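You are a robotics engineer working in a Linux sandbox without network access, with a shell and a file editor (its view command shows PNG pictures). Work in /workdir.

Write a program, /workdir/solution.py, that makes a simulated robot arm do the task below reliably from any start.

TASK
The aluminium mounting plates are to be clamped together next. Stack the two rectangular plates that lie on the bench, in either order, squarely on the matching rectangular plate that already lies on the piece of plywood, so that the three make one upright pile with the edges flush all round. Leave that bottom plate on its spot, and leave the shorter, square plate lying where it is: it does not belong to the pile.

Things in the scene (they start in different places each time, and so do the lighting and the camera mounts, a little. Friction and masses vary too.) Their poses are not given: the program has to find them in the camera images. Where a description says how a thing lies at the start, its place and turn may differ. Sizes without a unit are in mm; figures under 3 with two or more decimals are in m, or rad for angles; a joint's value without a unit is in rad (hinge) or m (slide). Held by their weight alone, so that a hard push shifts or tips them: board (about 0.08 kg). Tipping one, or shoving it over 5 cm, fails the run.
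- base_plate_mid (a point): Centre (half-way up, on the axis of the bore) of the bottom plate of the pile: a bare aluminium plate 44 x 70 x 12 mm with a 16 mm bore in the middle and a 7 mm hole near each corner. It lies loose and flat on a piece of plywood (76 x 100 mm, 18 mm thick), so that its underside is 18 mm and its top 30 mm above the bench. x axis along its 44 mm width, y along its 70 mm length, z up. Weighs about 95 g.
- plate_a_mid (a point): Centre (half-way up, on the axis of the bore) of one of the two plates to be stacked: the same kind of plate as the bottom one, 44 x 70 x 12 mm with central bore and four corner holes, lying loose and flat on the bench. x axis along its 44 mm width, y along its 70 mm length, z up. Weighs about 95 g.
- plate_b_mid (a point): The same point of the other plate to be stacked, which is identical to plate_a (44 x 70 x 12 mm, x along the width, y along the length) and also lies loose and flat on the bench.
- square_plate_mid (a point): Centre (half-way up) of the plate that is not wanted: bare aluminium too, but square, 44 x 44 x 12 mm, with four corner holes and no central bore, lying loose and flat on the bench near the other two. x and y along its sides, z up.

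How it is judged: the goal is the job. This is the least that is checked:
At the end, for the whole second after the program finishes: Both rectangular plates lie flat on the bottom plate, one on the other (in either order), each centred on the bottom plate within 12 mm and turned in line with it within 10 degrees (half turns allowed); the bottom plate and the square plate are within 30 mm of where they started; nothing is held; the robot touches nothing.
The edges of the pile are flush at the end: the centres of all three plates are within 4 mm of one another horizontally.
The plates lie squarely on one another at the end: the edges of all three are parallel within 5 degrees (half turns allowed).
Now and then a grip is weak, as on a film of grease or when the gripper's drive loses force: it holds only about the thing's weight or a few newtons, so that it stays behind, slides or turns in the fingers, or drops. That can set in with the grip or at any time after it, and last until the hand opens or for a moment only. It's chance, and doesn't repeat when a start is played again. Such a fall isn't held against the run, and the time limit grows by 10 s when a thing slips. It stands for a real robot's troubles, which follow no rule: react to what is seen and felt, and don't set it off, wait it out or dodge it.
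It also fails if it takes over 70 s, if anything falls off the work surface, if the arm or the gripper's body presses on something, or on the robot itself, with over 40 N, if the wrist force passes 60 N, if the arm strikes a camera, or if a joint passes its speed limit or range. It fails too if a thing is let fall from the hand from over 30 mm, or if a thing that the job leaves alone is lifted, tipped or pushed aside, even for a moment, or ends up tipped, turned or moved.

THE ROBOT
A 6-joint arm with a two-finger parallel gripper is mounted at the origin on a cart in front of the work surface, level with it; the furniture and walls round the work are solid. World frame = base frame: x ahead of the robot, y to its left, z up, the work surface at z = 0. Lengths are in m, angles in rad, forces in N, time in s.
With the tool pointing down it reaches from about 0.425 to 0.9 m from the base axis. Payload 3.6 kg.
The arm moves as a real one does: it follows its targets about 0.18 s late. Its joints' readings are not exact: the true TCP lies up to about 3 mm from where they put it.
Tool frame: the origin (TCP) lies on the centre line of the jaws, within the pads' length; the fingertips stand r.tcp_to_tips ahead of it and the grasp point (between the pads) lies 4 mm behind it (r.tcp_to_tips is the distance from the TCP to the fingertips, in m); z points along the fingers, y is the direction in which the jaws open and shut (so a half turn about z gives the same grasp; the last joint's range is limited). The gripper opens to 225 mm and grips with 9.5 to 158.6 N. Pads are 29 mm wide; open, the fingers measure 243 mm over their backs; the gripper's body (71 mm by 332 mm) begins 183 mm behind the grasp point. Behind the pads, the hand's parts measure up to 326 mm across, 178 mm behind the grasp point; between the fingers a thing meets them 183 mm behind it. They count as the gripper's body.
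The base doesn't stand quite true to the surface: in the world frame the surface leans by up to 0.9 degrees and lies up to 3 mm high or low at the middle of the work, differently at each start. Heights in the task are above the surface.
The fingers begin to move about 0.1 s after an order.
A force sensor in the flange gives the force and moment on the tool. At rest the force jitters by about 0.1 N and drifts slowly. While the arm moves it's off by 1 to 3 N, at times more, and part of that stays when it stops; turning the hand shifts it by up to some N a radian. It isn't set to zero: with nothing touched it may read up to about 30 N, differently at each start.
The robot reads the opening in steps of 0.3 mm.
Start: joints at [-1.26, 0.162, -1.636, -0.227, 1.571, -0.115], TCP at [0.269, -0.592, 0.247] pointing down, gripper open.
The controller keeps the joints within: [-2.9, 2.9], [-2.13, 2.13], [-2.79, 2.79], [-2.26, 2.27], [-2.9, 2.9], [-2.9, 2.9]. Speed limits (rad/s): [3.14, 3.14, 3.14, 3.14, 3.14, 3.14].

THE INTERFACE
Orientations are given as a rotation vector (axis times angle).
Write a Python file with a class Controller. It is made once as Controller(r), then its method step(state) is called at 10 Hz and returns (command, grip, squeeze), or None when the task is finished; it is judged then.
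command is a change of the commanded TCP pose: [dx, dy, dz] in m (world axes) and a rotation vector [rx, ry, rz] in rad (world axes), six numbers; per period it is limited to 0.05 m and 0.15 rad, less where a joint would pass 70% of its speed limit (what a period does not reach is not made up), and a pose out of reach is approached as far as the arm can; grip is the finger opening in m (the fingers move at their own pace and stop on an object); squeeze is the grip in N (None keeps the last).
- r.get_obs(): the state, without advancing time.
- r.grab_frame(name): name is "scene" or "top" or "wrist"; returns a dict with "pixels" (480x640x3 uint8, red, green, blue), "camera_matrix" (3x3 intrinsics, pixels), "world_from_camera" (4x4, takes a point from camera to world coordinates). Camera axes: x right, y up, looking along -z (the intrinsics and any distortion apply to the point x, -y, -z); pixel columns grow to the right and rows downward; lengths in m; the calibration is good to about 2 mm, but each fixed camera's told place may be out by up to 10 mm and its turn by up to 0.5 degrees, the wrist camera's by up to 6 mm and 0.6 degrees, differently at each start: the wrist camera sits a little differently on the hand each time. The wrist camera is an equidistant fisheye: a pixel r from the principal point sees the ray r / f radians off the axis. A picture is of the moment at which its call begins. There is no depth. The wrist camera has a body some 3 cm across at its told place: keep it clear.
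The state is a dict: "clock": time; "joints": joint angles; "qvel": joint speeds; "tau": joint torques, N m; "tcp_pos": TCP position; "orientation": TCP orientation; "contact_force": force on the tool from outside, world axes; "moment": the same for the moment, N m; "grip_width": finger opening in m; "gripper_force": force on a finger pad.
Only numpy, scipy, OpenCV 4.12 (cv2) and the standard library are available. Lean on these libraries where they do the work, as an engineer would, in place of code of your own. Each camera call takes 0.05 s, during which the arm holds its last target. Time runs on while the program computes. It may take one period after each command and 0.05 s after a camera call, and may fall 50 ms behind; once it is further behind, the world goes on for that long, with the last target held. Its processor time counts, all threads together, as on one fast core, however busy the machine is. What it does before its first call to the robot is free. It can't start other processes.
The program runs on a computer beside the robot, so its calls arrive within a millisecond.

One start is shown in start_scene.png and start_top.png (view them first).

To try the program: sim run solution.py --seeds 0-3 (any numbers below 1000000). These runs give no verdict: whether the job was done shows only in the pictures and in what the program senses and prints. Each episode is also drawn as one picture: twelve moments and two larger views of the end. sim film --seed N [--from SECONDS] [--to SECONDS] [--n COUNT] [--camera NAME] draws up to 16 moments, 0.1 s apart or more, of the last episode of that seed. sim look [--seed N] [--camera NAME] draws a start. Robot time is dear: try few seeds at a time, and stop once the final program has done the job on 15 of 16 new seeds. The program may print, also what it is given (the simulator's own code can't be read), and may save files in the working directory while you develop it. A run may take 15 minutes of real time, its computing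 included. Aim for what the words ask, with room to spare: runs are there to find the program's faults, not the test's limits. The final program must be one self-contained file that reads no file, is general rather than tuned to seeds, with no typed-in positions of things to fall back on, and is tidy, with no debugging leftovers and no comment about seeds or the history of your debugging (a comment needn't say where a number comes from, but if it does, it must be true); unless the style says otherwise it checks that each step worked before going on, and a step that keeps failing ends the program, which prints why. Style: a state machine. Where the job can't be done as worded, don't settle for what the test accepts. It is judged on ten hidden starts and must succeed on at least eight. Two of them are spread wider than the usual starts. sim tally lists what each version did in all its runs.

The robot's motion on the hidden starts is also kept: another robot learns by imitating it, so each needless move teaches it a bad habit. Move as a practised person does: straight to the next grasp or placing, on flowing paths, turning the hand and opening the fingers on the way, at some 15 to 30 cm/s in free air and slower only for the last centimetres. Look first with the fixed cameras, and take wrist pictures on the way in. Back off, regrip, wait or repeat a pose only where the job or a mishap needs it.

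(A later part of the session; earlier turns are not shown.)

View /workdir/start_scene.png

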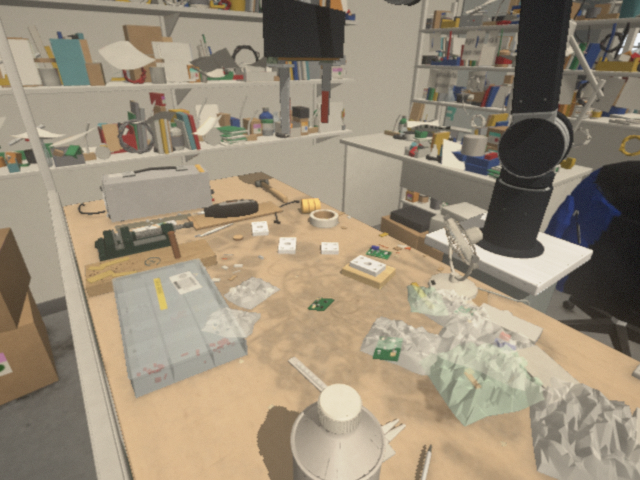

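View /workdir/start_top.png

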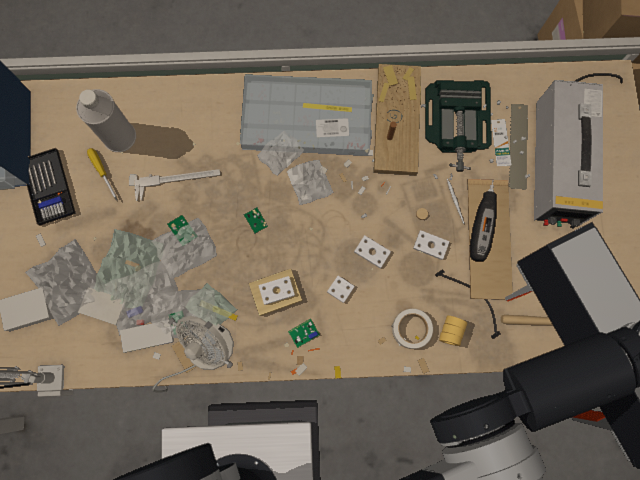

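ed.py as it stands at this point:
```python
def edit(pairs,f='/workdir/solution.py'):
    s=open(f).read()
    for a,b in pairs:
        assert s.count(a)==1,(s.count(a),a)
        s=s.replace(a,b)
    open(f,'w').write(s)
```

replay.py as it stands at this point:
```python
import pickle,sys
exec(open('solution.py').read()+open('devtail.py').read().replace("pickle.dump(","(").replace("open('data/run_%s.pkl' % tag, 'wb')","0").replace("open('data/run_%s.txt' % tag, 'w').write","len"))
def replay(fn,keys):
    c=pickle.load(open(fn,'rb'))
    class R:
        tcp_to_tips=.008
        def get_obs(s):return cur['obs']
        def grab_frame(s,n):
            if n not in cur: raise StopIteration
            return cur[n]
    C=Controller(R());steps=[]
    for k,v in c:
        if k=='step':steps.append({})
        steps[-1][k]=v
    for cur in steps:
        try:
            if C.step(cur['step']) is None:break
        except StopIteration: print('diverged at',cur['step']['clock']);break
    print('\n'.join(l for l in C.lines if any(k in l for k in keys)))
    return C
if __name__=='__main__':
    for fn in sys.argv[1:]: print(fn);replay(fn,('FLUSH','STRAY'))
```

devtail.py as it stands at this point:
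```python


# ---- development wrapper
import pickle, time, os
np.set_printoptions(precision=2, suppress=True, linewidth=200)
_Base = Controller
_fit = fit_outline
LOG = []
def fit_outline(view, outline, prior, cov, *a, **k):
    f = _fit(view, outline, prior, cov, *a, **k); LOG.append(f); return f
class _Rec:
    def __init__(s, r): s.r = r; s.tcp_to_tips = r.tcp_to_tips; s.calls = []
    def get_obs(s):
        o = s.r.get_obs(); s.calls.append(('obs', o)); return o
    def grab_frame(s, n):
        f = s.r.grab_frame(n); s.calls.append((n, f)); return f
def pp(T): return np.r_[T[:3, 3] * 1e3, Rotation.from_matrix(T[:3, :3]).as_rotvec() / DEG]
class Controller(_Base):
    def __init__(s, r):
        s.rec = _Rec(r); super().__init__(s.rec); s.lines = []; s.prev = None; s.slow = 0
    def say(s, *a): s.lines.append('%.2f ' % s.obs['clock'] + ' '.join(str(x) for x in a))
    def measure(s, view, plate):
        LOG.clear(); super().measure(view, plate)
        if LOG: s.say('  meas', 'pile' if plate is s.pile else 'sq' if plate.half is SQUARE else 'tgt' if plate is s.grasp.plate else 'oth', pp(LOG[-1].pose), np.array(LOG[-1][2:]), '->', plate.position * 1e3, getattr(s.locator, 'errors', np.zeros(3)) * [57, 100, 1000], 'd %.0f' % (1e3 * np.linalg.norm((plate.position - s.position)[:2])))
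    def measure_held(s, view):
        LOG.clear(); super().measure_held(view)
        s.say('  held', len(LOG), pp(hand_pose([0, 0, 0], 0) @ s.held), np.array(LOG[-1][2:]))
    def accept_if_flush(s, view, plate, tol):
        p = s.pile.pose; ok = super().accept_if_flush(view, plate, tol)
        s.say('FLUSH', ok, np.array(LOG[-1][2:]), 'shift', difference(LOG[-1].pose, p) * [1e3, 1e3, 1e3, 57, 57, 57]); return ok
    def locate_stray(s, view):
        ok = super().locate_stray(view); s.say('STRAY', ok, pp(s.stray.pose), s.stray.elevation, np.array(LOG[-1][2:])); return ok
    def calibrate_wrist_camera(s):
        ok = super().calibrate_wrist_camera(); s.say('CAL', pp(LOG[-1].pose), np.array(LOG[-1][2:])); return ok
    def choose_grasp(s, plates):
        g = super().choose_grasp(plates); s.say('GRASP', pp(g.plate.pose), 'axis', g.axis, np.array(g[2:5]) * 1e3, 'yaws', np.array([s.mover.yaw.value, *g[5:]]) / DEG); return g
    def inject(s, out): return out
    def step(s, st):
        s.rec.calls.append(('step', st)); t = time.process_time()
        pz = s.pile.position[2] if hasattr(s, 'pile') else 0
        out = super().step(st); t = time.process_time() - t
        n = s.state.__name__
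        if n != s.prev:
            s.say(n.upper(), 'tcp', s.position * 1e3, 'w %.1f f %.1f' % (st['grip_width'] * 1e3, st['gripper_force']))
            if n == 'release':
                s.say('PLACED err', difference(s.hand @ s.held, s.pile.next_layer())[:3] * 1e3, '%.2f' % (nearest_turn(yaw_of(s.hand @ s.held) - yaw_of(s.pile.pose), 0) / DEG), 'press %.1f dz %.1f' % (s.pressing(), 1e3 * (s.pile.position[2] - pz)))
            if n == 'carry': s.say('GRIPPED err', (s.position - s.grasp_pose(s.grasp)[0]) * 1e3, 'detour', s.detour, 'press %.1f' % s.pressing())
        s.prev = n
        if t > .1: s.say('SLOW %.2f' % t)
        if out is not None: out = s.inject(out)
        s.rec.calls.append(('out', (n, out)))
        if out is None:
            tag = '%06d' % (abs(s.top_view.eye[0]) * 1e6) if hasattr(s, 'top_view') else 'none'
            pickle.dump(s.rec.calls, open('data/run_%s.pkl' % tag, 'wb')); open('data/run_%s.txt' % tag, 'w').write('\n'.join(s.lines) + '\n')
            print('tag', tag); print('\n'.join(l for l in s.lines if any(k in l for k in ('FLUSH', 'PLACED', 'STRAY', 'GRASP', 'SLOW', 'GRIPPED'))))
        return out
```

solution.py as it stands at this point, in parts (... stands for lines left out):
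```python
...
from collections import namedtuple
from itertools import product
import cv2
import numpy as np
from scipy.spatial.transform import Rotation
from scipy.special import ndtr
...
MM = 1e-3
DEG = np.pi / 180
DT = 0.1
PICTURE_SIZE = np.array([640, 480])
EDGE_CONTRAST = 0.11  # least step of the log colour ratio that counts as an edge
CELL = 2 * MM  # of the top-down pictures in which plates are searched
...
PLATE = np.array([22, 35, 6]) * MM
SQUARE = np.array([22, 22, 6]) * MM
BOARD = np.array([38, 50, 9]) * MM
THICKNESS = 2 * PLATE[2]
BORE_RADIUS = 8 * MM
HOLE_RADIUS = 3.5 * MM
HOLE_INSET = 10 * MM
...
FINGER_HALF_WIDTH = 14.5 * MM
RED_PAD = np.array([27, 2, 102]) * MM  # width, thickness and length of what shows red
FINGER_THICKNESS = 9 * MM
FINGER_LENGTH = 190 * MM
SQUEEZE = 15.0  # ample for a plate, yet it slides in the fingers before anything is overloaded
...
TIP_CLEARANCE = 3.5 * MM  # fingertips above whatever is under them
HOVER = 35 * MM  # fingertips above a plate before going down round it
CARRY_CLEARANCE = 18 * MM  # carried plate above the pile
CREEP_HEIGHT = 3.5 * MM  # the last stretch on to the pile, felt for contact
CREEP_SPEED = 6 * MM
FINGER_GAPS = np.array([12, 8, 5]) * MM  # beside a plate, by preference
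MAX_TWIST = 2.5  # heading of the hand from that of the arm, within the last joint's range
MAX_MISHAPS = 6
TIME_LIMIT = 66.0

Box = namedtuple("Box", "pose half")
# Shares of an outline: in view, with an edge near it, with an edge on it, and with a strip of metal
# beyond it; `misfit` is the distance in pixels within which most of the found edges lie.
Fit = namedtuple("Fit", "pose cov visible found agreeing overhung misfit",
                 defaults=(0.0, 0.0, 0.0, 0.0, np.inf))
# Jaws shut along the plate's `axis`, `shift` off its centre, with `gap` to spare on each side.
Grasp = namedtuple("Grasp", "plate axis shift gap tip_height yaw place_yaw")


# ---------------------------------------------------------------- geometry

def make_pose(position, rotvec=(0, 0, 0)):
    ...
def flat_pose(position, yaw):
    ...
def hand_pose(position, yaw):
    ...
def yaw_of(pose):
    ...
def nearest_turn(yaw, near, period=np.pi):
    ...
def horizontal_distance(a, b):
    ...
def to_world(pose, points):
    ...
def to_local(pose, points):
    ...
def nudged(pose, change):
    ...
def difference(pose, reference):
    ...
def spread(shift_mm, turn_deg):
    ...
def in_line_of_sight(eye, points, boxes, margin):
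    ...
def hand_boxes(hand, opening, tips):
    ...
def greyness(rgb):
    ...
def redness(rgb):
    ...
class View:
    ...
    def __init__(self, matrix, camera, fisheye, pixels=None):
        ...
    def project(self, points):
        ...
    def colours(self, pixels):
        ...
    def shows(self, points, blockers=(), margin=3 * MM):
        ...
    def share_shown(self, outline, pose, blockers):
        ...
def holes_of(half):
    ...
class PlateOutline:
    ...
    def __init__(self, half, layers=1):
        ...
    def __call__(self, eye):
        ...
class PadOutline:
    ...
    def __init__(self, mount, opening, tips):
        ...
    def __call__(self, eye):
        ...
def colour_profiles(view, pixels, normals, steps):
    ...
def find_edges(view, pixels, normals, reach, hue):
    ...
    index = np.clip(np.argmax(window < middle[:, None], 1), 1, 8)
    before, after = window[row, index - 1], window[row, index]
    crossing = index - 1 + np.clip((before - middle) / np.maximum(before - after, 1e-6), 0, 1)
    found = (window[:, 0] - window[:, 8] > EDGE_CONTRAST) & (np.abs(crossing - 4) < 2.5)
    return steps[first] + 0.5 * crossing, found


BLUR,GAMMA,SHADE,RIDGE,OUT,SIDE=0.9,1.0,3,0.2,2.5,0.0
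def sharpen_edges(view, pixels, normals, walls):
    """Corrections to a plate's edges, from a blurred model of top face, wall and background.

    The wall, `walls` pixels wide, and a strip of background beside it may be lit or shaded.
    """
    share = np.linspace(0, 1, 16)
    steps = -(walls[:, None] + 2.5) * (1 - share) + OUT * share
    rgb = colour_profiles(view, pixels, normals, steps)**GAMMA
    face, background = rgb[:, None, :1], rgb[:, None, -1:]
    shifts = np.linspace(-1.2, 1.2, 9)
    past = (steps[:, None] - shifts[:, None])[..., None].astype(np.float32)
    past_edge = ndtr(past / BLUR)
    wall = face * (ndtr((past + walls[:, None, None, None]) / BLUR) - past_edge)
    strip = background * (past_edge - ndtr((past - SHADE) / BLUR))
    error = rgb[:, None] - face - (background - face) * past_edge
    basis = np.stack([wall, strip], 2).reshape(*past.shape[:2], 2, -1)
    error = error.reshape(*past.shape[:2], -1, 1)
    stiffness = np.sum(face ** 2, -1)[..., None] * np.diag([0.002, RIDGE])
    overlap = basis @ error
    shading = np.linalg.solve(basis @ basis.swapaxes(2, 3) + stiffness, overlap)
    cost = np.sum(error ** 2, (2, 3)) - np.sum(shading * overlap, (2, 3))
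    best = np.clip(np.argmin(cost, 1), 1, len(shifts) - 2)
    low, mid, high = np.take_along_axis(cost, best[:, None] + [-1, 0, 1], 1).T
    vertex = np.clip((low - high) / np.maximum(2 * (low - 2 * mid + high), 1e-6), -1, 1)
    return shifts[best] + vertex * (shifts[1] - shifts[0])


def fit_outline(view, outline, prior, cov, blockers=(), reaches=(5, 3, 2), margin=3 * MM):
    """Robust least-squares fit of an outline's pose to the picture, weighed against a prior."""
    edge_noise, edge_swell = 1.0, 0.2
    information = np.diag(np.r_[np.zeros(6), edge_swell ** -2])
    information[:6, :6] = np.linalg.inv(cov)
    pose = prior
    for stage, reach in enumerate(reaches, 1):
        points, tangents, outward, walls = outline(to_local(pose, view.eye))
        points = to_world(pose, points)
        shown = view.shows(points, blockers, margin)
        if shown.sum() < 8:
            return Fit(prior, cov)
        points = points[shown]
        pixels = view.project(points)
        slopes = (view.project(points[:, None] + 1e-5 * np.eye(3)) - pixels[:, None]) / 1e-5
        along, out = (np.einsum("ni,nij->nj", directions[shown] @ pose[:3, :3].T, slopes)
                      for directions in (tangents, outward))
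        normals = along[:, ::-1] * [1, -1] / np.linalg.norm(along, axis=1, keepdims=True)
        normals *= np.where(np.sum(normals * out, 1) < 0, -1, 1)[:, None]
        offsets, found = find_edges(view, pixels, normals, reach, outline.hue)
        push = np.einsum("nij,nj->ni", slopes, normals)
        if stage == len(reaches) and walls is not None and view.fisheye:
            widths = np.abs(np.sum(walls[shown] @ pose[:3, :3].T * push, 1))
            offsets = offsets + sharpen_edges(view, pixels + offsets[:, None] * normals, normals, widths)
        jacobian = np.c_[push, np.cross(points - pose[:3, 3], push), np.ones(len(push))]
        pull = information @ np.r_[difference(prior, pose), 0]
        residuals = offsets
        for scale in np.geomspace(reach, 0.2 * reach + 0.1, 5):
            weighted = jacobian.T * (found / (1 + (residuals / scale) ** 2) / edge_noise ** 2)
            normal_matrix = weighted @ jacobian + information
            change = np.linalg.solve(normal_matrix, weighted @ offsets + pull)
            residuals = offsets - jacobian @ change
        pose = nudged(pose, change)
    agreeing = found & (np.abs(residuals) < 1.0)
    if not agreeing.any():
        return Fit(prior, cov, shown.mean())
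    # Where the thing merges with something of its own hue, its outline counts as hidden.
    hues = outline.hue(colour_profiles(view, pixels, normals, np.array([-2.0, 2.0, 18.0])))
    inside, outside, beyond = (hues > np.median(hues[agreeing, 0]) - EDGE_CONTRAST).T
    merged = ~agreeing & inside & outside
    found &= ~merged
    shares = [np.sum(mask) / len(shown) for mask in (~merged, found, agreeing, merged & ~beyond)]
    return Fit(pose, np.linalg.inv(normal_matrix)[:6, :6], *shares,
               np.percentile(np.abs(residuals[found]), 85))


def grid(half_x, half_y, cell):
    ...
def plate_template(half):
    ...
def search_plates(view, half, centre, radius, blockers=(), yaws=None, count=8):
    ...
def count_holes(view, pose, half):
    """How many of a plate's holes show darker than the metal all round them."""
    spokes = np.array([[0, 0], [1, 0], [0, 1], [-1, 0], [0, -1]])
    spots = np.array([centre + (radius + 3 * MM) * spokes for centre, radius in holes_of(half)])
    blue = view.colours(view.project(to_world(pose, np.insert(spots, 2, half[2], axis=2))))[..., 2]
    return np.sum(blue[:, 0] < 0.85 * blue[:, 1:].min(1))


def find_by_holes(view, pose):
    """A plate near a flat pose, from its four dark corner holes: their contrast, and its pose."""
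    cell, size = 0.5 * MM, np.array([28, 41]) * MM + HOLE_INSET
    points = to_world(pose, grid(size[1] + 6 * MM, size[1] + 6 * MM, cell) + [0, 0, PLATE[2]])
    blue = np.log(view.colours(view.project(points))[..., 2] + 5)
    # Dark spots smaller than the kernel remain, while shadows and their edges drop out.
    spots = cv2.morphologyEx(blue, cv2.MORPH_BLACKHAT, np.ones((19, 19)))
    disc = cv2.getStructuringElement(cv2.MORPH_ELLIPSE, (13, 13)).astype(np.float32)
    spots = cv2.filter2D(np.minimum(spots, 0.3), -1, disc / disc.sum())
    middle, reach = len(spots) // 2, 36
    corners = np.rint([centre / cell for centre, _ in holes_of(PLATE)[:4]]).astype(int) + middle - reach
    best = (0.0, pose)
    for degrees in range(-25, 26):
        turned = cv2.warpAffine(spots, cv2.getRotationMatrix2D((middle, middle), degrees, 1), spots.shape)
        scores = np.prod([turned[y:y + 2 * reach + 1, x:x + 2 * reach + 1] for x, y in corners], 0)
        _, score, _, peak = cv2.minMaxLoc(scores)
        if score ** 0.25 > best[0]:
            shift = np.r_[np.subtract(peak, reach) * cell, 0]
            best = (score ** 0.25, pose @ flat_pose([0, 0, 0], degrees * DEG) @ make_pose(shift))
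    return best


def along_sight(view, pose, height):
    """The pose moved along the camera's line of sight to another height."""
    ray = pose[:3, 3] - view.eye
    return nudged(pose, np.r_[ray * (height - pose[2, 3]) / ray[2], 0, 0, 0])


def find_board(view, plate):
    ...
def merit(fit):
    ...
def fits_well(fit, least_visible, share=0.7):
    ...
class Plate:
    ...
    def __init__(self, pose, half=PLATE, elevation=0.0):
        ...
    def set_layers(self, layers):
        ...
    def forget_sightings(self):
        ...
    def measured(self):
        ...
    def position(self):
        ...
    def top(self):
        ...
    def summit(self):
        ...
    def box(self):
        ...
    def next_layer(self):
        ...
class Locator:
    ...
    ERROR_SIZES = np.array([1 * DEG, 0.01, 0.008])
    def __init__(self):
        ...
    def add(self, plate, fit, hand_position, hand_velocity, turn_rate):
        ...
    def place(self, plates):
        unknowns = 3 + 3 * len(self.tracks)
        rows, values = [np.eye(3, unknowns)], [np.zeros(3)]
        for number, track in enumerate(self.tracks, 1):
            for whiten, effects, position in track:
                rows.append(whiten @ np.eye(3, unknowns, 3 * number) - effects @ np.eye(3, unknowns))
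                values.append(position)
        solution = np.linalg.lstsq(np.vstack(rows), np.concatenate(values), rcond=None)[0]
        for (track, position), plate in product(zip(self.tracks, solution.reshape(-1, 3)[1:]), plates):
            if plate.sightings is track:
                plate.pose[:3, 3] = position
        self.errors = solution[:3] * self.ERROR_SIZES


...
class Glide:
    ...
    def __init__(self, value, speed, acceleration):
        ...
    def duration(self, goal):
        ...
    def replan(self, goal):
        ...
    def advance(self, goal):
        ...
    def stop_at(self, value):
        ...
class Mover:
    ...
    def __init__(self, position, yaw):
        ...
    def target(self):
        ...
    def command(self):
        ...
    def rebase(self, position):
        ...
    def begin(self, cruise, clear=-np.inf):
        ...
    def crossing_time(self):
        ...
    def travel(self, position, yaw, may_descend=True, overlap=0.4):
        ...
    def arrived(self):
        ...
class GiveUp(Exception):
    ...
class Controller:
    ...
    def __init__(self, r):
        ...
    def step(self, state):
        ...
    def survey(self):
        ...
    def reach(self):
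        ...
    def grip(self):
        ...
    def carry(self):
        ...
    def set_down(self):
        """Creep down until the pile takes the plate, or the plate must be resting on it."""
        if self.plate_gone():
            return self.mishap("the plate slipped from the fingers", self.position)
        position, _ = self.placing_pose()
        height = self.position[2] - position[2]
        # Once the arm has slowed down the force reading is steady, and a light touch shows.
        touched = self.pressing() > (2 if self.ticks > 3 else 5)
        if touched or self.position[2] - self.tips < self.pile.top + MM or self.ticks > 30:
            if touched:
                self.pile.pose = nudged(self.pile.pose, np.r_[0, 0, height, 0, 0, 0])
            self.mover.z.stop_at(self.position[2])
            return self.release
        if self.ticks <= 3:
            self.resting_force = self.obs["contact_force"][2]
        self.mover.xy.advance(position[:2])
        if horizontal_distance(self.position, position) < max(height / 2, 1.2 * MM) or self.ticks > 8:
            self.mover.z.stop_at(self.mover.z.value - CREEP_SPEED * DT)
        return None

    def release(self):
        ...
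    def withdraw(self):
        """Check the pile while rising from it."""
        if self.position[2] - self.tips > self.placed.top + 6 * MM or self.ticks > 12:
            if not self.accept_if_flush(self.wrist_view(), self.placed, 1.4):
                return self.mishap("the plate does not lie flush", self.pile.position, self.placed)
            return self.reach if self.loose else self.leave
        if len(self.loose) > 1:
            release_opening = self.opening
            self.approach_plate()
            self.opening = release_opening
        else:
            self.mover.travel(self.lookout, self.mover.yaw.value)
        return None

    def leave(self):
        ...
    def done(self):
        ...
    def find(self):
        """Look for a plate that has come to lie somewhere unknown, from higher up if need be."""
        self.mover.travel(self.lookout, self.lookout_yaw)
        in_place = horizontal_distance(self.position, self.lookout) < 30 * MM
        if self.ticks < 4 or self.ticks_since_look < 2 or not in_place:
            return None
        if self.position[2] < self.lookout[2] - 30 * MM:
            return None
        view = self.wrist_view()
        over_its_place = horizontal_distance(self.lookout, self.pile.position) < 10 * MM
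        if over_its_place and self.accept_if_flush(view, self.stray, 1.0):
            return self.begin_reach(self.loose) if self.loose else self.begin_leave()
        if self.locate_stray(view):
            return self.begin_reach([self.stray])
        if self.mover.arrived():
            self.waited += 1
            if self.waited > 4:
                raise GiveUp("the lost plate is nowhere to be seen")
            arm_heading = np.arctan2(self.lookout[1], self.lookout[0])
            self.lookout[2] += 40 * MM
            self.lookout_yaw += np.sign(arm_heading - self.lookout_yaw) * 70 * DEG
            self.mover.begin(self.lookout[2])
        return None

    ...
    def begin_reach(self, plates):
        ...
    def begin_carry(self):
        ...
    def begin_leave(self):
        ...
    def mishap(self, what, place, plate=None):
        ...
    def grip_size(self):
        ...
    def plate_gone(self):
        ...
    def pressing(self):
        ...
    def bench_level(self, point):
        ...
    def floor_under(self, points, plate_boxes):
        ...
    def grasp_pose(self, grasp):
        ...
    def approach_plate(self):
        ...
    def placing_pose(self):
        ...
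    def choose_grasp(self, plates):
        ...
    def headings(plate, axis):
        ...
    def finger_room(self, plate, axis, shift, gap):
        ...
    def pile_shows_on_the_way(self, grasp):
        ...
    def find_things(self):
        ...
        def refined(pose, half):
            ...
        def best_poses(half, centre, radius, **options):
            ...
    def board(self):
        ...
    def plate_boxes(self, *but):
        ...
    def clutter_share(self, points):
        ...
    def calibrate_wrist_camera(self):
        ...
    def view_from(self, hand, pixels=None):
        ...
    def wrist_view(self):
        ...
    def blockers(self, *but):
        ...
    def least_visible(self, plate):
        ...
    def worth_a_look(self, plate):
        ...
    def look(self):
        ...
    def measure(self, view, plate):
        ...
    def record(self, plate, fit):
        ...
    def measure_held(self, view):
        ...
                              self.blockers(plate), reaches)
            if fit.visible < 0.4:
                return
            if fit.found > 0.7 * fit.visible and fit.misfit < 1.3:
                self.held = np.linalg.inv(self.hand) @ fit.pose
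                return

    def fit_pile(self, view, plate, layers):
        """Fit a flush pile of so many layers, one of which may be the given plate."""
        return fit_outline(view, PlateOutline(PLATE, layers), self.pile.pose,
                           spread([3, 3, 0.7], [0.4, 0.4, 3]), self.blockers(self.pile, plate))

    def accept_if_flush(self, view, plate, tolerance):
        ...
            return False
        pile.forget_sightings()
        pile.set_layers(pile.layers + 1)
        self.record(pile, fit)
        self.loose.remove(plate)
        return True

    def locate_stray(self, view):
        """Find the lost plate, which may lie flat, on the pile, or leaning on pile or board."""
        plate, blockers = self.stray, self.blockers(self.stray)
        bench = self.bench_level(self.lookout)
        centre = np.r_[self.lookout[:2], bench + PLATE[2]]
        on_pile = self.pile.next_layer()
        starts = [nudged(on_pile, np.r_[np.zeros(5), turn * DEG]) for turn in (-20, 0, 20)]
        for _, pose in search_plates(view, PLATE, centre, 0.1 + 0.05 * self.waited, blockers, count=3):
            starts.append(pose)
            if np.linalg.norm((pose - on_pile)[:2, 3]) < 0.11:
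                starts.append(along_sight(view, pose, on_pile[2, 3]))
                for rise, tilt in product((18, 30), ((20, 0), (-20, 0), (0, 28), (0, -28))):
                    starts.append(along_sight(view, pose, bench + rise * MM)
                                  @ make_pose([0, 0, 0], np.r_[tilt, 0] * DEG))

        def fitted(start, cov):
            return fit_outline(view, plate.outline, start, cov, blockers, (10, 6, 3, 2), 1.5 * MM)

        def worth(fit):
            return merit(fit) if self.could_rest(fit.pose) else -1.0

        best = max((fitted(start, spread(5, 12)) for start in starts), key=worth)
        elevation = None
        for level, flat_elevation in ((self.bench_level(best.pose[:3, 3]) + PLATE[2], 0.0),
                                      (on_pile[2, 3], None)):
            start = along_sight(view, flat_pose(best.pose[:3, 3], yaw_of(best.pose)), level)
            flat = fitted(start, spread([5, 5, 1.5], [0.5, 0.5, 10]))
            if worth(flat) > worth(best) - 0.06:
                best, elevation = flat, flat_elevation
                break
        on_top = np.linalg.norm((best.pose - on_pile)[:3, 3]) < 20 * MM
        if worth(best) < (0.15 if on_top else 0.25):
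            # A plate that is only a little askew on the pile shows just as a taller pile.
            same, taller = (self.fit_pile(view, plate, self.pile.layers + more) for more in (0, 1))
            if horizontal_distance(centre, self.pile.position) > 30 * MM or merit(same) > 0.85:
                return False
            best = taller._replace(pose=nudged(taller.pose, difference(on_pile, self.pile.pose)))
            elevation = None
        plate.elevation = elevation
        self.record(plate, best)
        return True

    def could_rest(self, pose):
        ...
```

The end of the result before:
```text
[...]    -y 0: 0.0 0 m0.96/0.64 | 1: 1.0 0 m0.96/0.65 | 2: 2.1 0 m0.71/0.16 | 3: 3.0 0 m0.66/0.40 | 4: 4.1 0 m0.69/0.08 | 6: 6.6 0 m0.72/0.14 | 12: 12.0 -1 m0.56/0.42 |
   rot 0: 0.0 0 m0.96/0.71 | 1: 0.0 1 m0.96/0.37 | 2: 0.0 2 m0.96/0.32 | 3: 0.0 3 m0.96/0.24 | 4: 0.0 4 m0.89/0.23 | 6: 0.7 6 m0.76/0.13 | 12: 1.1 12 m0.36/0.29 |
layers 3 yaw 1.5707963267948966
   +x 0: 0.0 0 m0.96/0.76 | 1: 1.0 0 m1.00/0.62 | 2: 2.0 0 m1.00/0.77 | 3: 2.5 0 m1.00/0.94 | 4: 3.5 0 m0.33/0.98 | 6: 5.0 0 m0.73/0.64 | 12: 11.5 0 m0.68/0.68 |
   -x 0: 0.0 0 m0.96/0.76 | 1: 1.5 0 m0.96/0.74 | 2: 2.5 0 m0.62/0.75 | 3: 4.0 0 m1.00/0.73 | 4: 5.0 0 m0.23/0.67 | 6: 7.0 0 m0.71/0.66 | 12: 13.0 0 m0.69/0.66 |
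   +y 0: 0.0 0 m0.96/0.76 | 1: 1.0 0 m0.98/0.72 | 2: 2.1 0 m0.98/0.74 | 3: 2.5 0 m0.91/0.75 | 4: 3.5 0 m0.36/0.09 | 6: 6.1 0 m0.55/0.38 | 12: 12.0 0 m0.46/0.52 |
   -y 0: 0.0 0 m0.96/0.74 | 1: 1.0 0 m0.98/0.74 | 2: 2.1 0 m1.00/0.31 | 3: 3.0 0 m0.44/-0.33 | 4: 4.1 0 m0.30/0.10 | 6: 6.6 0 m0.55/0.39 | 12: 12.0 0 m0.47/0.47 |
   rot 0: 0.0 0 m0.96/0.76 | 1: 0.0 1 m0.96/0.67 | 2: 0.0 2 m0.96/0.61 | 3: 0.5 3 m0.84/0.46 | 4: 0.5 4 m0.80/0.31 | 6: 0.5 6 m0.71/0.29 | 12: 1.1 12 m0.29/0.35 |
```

```bash
cd /workdir && python3 - <<'E'
from ed import edit
s=open('solution.py').read()
a=s.index('    def fit_pile(self');b=s.index('    def locate_stray')
old_acc=s[a:b]
a=s.index('def find_by_holes');b=s.index('def along_sight')
old_h=s[a:b]
edit([(old_acc,'''    def fit_pile(self, view, plate, more):
        """Fit the pile as it is known, or with so many more layers, to a picture."""
        return fit_outline(view, PlateOutline(PLATE, self.pile.layers + more), self.pile.pose,
                           spread([3, 3, 0.7], [0.4, 0.4, 3]), self.blockers(self.pile, plate))

    def layers_gained(self, view):
        """Whether the outline shows the stray plate on the pile (1) or not (0); None if unclear."""
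        merits = [merit(self.fit_pile(view, self.stray, more)) for more in (0, 1)]
        return int(np.argmax(merits)) if max(merits) > 0.7 else None

    def accept_if_flush(self, view, plate):
        """Count a plate as stacked if its holes show it where it belongs on the pile."""
        pile = self.pile
        pose = find_by_holes(view, pile.next_layer())
        if pose is None:
            return False
        error = difference(pose, pile.next_layer())
        if np.hypot(*error[:2]) > FLUSH_SHIFT or abs(error[5]) > FLUSH_TURN:
            return False
        fit = self.fit_pile(view, plate, 1)
        if fit.found < 0.5:
            return False
        pile.forget_sightings()
        pile.set_layers(pile.layers + 1)
        self.record(pile, fit)
        self.loose.remove(plate)
        return True

'''),
(old_h,'''def find_by_holes(view, near):
    """The pose of a plate that lies flat near a given one, from its four dark corner holes."""
    cell = 0.5 * MM
    points = to_world(near, grid(56 * MM, 56 * MM, cell) + [0, 0, PLATE[2]])
    blue = np.log(view.colours(view.project(points))[..., 2] + 5)
    # Dark spots smaller than the kernel remain, while shadows and their edges drop out.
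    spots = cv2.morphologyEx(blue, cv2.MORPH_BLACKHAT, np.ones((19, 19)))
    disc = cv2.getStructuringElement(cv2.MORPH_ELLIPSE, (13, 13)).astype(np.float32)
    spots = cv2.filter2D(np.minimum(spots, 0.3), -1, disc / disc.sum())
    middle, reach = len(spots) // 2, round(18 * MM / cell)
    holes = middle + np.rint([centre / cell for centre, _ in holes_of(PLATE)[:4]]).astype(int)
    best_contrast, best = EDGE_CONTRAST, None
    for degrees in range(-25, 26):
        turn = cv2.getRotationMatrix2D((middle, middle), degrees, 1)
        turned = cv2.warpAffine(spots, turn, spots.shape)
        windows = [turned[y - reach:y + reach + 1, x - reach:x + reach + 1] for x, y in holes]
        _, score, _, peak = cv2.minMaxLoc(np.prod(windows, 0))
        if score ** 0.25 > best_contrast:
            shift = make_pose([*np.subtract(peak, reach) * cell, 0])
            best_contrast, best = score ** 0.25, near @ flat_pose([0, 0, 0], degrees * DEG) @ shift
    return best


'''),
('''            # A plate that is only a little askew on the pile shows just as a taller pile.
            same, taller = (self.fit_pile(view, plate, self.pile.layers + more) for more in (0, 1))
            if horizontal_distance(centre, self.pile.position) > 30 * MM or merit(same) > 0.85:
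                return False
            best = taller._replace(pose=nudged(taller.pose, difference(on_pile, self.pile.pose)))
            elevation = None
''','''            # A plate that is only a little askew on the pile has hardly any outline of its own.
            pose = find_by_holes(view, on_pile)
            far = horizontal_distance(centre, self.pile.position) > 50 * MM
            if pose is None or far or self.layers_gained(view) == 0:
                return False
            best, elevation = Fit(pose, spread(1, 1)), None
'''),
('''        over_its_place = horizontal_distance(self.lookout, self.pile.position) < 10 * MM
        if over_its_place and self.accept_if_flush(view, self.stray, 1.0):
''','''        over_pile = horizontal_distance(self.lookout, self.pile.position) < 20 * MM
        if over_pile and self.layers_gained(view) == 1 and self.accept_if_flush(view, self.stray):
'''),
("self.accept_if_flush(self.wrist_view(), self.placed, 1.4)","self.accept_if_flush(self.wrist_view(), self.placed)"),
('''# Shares of an outline: in view, with an edge near it, with an edge on it, and with a strip of metal
# beyond it; `misfit` is the distance in pixels within which most of the found edges lie.
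Fit = namedtuple("Fit", "pose cov visible found agreeing overhung misfit",
                 defaults=(0.0, 0.0, 0.0, 0.0, np.inf))
''','''# The shares of an outline that are in view, have an edge near them and have an edge on them;
# `misfit` is the distance in pixels within which most of the found edges lie.
Fit = namedtuple("Fit", "pose cov visible found agreeing misfit", defaults=(0.0, 0.0, 0.0, np.inf))
'''),
('''np.array([-2.0, 2.0, 18.0])))
    inside, outside, beyond = (hues > np.median(hues[agreeing, 0]) - EDGE_CONTRAST).T
    merged = ~agreeing & inside & outside
    found &= ~merged
    shares = [np.sum(mask) / len(shown) for mask in (~merged, found, agreeing, merged & ~beyond)]
''','''np.array([-2.0, 2.0])))
    merged = ~agreeing & np.all(hues > np.median(hues[agreeing, 0]) - EDGE_CONTRAST, 1)
    found &= ~merged
    shares = [np.sum(mask) / len(shown) for mask in (~merged, found, agreeing)]
'''),
('''BLUR,GAMMA,SHADE,RIDGE,OUT,SIDE=0.9,1.0,3,0.2,2.5,0.0
''',''),
('''    share = np.linspace(0, 1, 16)
    steps = -(walls[:, None] + 2.5) * (1 - share) + OUT * share
    rgb = colour_profiles(view, pixels, normals, steps)**GAMMA
''','''    blur, overshoot, strip_width = 0.9, 2.5, 3.0  # in pixels
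    steps = np.linspace(-walls - overshoot, overshoot, 16).T
    rgb = colour_profiles(view, pixels, normals, steps)
'''),
('''    past_edge = ndtr(past / BLUR)
    wall = face * (ndtr((past + walls[:, None, None, None]) / BLUR) - past_edge)
    strip = background * (past_edge - ndtr((past - SHADE) / BLUR))
''','''    past_edge = ndtr(past / blur)
    wall = face * (ndtr((past + walls[:, None, None, None]) / blur) - past_edge)
    strip = background * (past_edge - ndtr((past - strip_width) / blur))
'''),
("np.diag([0.002, RIDGE])","np.diag([0.002, 0.2])"),
('''MAX_MISHAPS = 6
''','''
# Checks
FLUSH_SHIFT = 2.5 * MM  # a plate that lies further out than this is placed again
FLUSH_TURN = 2.5 * DEG
MAX_MISHAPS = 6
'''),
("        self.errors = solution[:3] * self.ERROR_SIZES\n",""),
],f='/workdir/solution.py')
edit([('''    def accept_if_flush(s, view, plate, tol):
        p = s.pile.pose; ok = super().accept_if_flush(view, plate, tol)
        s.say('FLUSH', ok, np.array(LOG[-1][2:]), 'shift', difference(LOG[-1].pose, p) * [1e3, 1e3, 1e3, 57, 57, 57]); return ok
''','''    def accept_if_flush(s, view, plate):
        p = s.pile.next_layer(); ok = super().accept_if_flush(view, plate); h = HOLES[-1]
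        s.say('FLUSH', ok, np.array(LOG[-1][2:]), 'holes', None if h is None else np.r_[(difference(h, p)[:3] @ s.hand[:3, :3])[:2] * 1e3, difference(h, p)[5] / DEG]); return ok
'''),('class _Rec:','''HOLES = []; _h = find_by_holes
def find_by_holes(v, p):
    HOLES.append(_h(v, p)); return HOLES[-1]
class _Rec:''')],f='/workdir/devtail.py')
E
python3 replay.py old2/run_{242947,233910,272501,266139}.pkl | grep -E "FLUSH|run_" | sort -u
mk(){ (cat solution.py devtail.py; echo "DROP=($1)"; cat drop.py) > dev.py; }; mk .085,.02; sim run dev.py --seeds 30
```

```text
11.69 FLUSH True [1.   1.   0.96 0.49] holes [-0.  -0.5  0. ]
13.38 FLUSH True [1.   1.   0.83 1.35] holes [-0.5 -0.5  0. ]
13.41 FLUSH True [1.   1.   0.92 0.69] holes [1. 0. 0.]
14.61 FLUSH True [0.96 0.96 0.92 0.42] holes [ 0.  -0.5  0. ]
6.39 FLUSH True [1.   1.   0.98 0.48] holes [1.01 0.99 0.  ]
7.16 FLUSH True [1.   1.   0.95 0.63] holes [-0.   1.5  0. ]
7.38 FLUSH True [0.85 0.85 0.8  0.25] holes [ 1.5  -0.51  0.  ]
7.56 FLUSH True [0.97 0.97 0.97 0.34] holes [1. 1. 0.]
old2/run_233910.pkl
old2/run_242947.pkl
old2/run_266139.pkl
old2/run_272501.pkl
seed 30: stopped at 19.02 s: the program stopped with an error, or used up its computing time (19.02 s, 0.42 s of it while the program computed)
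  peaks (forces smoothed over 0.04 s; joint_speed as a share of its limit): {'wrist_N': 18.04, 'joint_speed': 0.38}
  printed:
    Traceback (most recent call last):
      File "/workdir/dev.py", line 1287, in step
        out = super().step(st); t = time.process_time() - t
      File "/workdir/dev.py", line 664, in step
        while (following := self.state()) is not None:
                            ~~~~~~~~~~^^
      File "/workdir/dev.py", line 787, in withdraw
        if not self.accept_if_flush(self.wrist_view(), self.placed):
               ~~~~~~~~~~~~~~~~~~~~^^^^^^^^^^^^^^^^^^^^^^^^^^^^^^^^
      File "/workdir/dev.py", line 1276, in accept_if_flush
        s.say('FLUSH', ok, np.array(LOG[-1][2:]), 'holes', None if h is None else np.r_[(difference(h, p)[:3] @ s.hand[:3, :3])[:2] * 1e3, difference(h, p)[5] / DEG]); return ok
                                    ~~~^^^^
    IndexError: list index out of range
    7.1 s: the plate slipped from the fingers
seed 30 drawn, picture: /workdir/pics/film_21_30.png
1 run
```

```bash
cd /workdir && sed -i 's/np.array(LOG\[-1\]\[2:\])/np.array(LOG[-1][2:] if LOG else [])/g' devtail.py && mk(){ (cat solution.py devtail.py; echo "DROP=($1)"; cat drop.py) > dev.py; }; mk .085,.02; sim run dev.py --seeds 30
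```

View /workdir/pics/film_21_30.png

```text
seed 30: ran (25.78 s, 0.48 s of it while the program computed)
  peaks (forces smoothed over 0.04 s; joint_speed as a share of its limit): {'wrist_N': 18.04, 'joint_speed': 0.39}
  printed:
    7.0 s: the plate slipped from the fingers
    18.9 s: the plate does not lie flush
    Both plates lie flush on the bottom plate.
    tag 224760
    0.00 GRASP [ 563.65 -432.43    6.01   -0.      0.01  172.17] axis 0 [ 0.  12.  -2.5] yaws [-65.61  82.17  71.28]
    0.00 SLOW 0.34
    4.73 GRIPPED err [ 0.22 -0.41  0.73] detour False press 0.0
    6.58 GRASP-DROP at d 74
    7.53 STRAY True [ 497.42 -153.      3.63    0.      0.    164.01] 0.0 [0.56 0.56 0.56 0.16]
    7.53 GRASP [ 497.42 -153.      3.63    0.      0.    164.01] axis 1 [ 0.   12.   -2.48] yaws [ 71.21 -15.99 -18.75]
    7.53 SLOW 0.18
    10.70 GRIPPED err [ 0.32 -0.04  0.19] detour False press 0.0
    12.80 PLACED err [-0.39  0.14  0.03] -0.00 press 6.5 dz -0.1
    13.00 GRASP [ 511.59 -328.74    5.39    0.      0.    138.04] axis 1 [ 0.  12.  -2.5] yaws [-19.2  -41.96 -19.02]
    13.50 FLUSH True [1.   1.   1.   0.44] holes [ 0.5 -0.   0. ]
    16.00 GRIPPED err [-0.31  0.07 -0.25] detour False press 0.0
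    17.80 GRASP-DROP at d 11
    18.20 PLACED err [ 1.22 -0.68  0.02] 0.03 press 14.0 dz 5.4
    18.90 FLUSH False [] holes [ 6.5   0.08 -1.  ]
    19.25 STRAY True [449.47 -93.62  48.69   0.35  -0.29 160.73] None [0.13 0.13 0.13 0.07]
    19.25 GRASP [449.47 -93.62  48.69   0.35  -0.29 160.73] axis 1 [ 0.  12.  -2.6] yaws [-19.17 -19.27 -18.9 ]
    19.25 SLOW 0.18
    20.93 GRIPPED err [0.3  0.57 0.1 ] detour True press 0.0
    23.43 PLACED err [ 0.5  -0.76  0.13] 0.02 press 7.3 dz 1.9
    24.13 FLUSH True [1.   1.   0.99 0.54] holes [1.  0.5 0. ]
seed 30 drawn, picture: /workdir/pics/film_22_30.png
1 run
```

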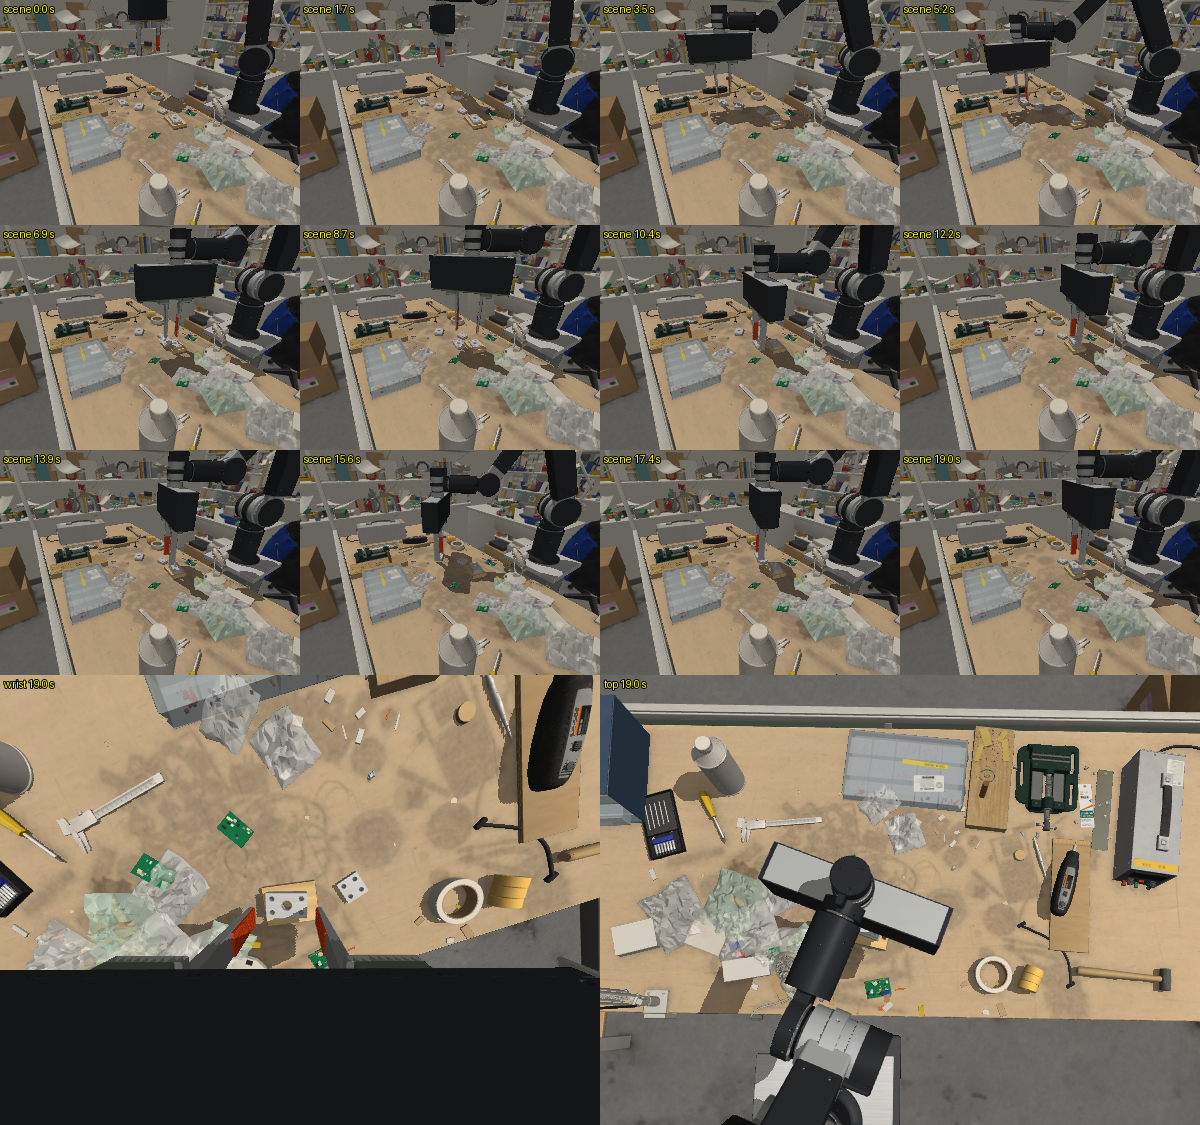

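```bash
cd /workdir && python3 - <<'E'
from ed import edit
edit([('''            if touched:
                self.pile.pose = nudged''','''            # A touch tells the pile's height, unless the plate has slid down in the fingers.
            if touched and abs(height) < 2.5 * MM:
                self.pile.pose = nudged''')],f='/workdir/solution.py')
E
cat show.py; python3 show.py 224760 17 26 3; cp pics/a.png pics/b.png; mk(){ (cat solution.py devtail.py; echo "DROP=($1)"; cat drop.py) > dev.py; }; mk .05,.045; sim run dev.py --seeds 31
```

View /workdir/pics/b.png

```text
import pickle,sys,cv2,numpy as np
c=pickle.load(open(f'data/run_{sys.argv[1]}.pkl','rb'));a,b=map(float,sys.argv[2:4]);z=float(sys.argv[4]) if len(sys.argv)>4 else 2;ims=[]
for k,v in c:
    if k=='step':st=v
    if k=='wrist' and a<=st['clock']<=b:
        h=int(220/z);im=cv2.resize(v['pixels'][250-h:250+h,295-h:295+h],(440,440),interpolation=cv2.INTER_CUBIC)
        cv2.putText(im,'%.2f'%st['clock'],(3,18),0,.6,(0,0,255),2);ims.append(im)
ims=ims[:12]
while len(ims)%4:ims.append(ims[0]*0)
cv2.imwrite('pics/a.png',np.vstack([np.hstack(ims[i:i+4]) for i in range(0,len(ims),4)])[...,::-1])
seed 31: ran (23.91 s, 0.56 s of it while the program computed)
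  peaks (forces smoothed over 0.04 s; joint_speed as a share of its limit): {'wrist_N': 11.61, 'joint_speed': 0.33}
  printed:
    6.1 s: the plate slipped from the fingers
    16.2 s: the plate slipped from the fingers
    Both plates lie flush on the bottom plate.
    tag 228097
    0.00 GRASP [ 437.5  -295.61    6.03   -0.02   -0.04   73.83] axis 0 [ 0.   12.   -2.51] yaws [-65.61 -16.17  89.68]
    0.00 SLOW 0.34
    3.33 GRIPPED err [ 0.23 -0.44  0.72] detour False press 0.0
    5.58 GRASP-DROP at d 47
    6.48 STRAY True [ 409.16 -195.17    4.89    0.      0.      3.  ] 0.0 [0.35 0.35 0.35 0.22]
    6.48 GRASP [ 409.16 -195.17    4.89    0.      0.      3.  ] axis 0 [ 0.   12.   -2.49] yaws [89.5  93.   90.53]
    6.48 SLOW 0.17
    8.72 GRIPPED err [ 0.04 -0.23  0.09] detour False press 0.0
    10.92 PLACED err [-0.01  0.23  0.  ] 0.00 press 2.8 dz -0.4
    11.12 GRASP [ 604.99 -269.63    7.41    0.      0.    124.7 ] axis 0 [ 0.  12.  -2.5] yaws [90.7  34.7  90.66]
    11.62 FLUSH True [1.   1.   0.95 0.51] holes [0. 0. 0.]
    14.07 GRIPPED err [0.06 0.17 0.05] detour False press 0.0
    15.77 GRASP-DROP at d 30
    16.77 STRAY True [ 412.03 -101.96   46.94    1.28   -4.      0.13] None [0.2  0.16 0.16 0.19]
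    16.77 GRASP [ 412.03 -101.96   46.94    1.28   -4.      0.13] axis 0 [ 0.   12.   -2.81] yaws [90.83 90.09 90.8 ]
    16.77 SLOW 0.18
    18.46 GRIPPED err [ 0.16 -0.04  0.05] detour True press 0.0
    21.56 PLACED err [-0.36  0.27 -2.29] -0.00 press 0.3 dz 0.0
    22.26 FLUSH True [1.   1.   0.8  1.13] holes [ 1.5 -0.5  0. ]
seed 31 drawn, picture: /workdir/pics/film_23_31.png
1 run
```

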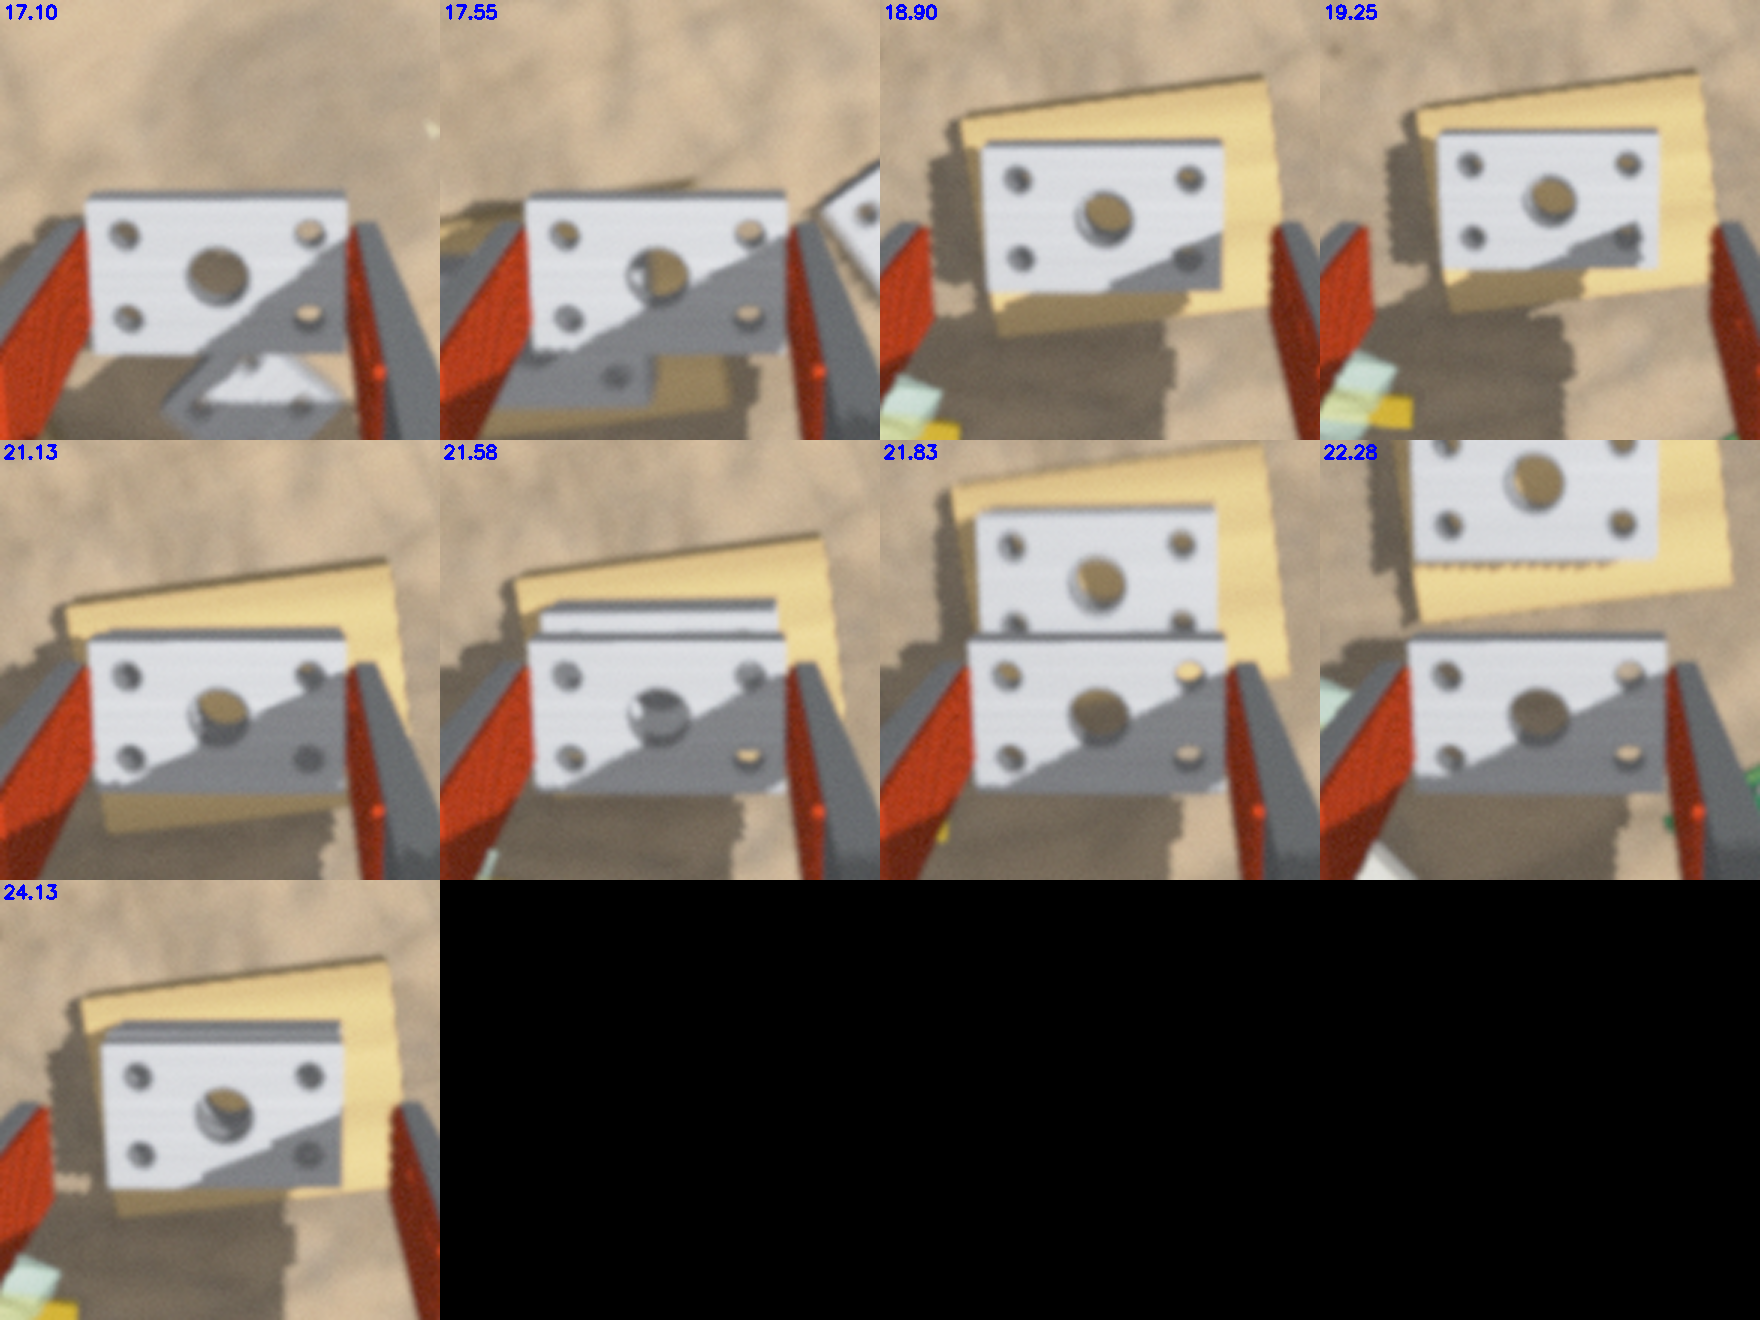

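```bash
cd /workdir && python3 show.py 228097 15.3 26 2.6; sed -n '/15.77/,$p' data/run_228097.txt
```

View /workdir/pics/a.png

```text
15.77 GRASP-DROP at d 30
16.17 FIND tcp [ 412.88 -102.35   62.56] w 39.6 f 0.0
16.77 STRAY True [ 412.03 -101.96   46.94    1.28   -4.      0.13] None [0.2  0.16 0.16 0.19]
16.77 GRASP [ 412.03 -101.96   46.94    1.28   -4.      0.13] axis 0 [ 0.   12.   -2.81] yaws [90.83 90.09 90.8 ]
16.77 REACH tcp [ 412.41 -101.82   87.95] w 67.9 f 0.0
16.77 SLOW 0.18
17.96 GRIP tcp [ 412.98 -103.37   54.26] w 67.9 f 0.0
18.46 CARRY tcp [ 412.19 -102.     52.18] w 43.8 f 15.0
18.46 GRIPPED err [ 0.16 -0.04  0.05] detour True press 0.0
18.66   held 1 [  0.04   0.    -5.24   1.01  -1.01 -90.  ] [0.14 0.14 0.14 0.15]
19.11   held 1 [  0.04   0.    -5.24   1.01  -1.01 -90.  ] [0.21 0.21 0.21 0.19]
19.36   held 1 [  0.04   0.    -5.24   1.01  -1.01 -90.  ] [0.39 0.39 0.36 0.45]
19.36   meas pile [410.22 -99.13  27.03  -0.16   0.21   0.73] [0.68 0.68 0.58 0.76] -> [410.63 -98.57  27.03] [0. 0. 0.] d 41
19.81   held 1 [  0.51  -0.05  -5.24   1.    -1.   -90.09] [0.51 0.51 0.46 0.82]
20.36 SET_DOWN tcp [ 410.73 -100.59   66.38] w 43.8 f 15.0
21.56 RELEASE tcp [410.24 -98.82  53.98] w 43.8 f 15.0
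21.56 PLACED err [-0.36  0.27 -2.29] -0.00 press 0.3 dz 0.0
21.76 WITHDRAW tcp [410.25 -98.81  53.43] w 52.1 f 0.0
22.26 FLUSH True [1.   1.   0.8  1.13] holes [ 1.5 -0.5  0. ]
22.26 LEAVE tcp [407.11 -97.43  78.32] w 67.9 f 0.0
22.61 DONE tcp [407.7  -97.69 116.85] w 67.9 f 0.0
```

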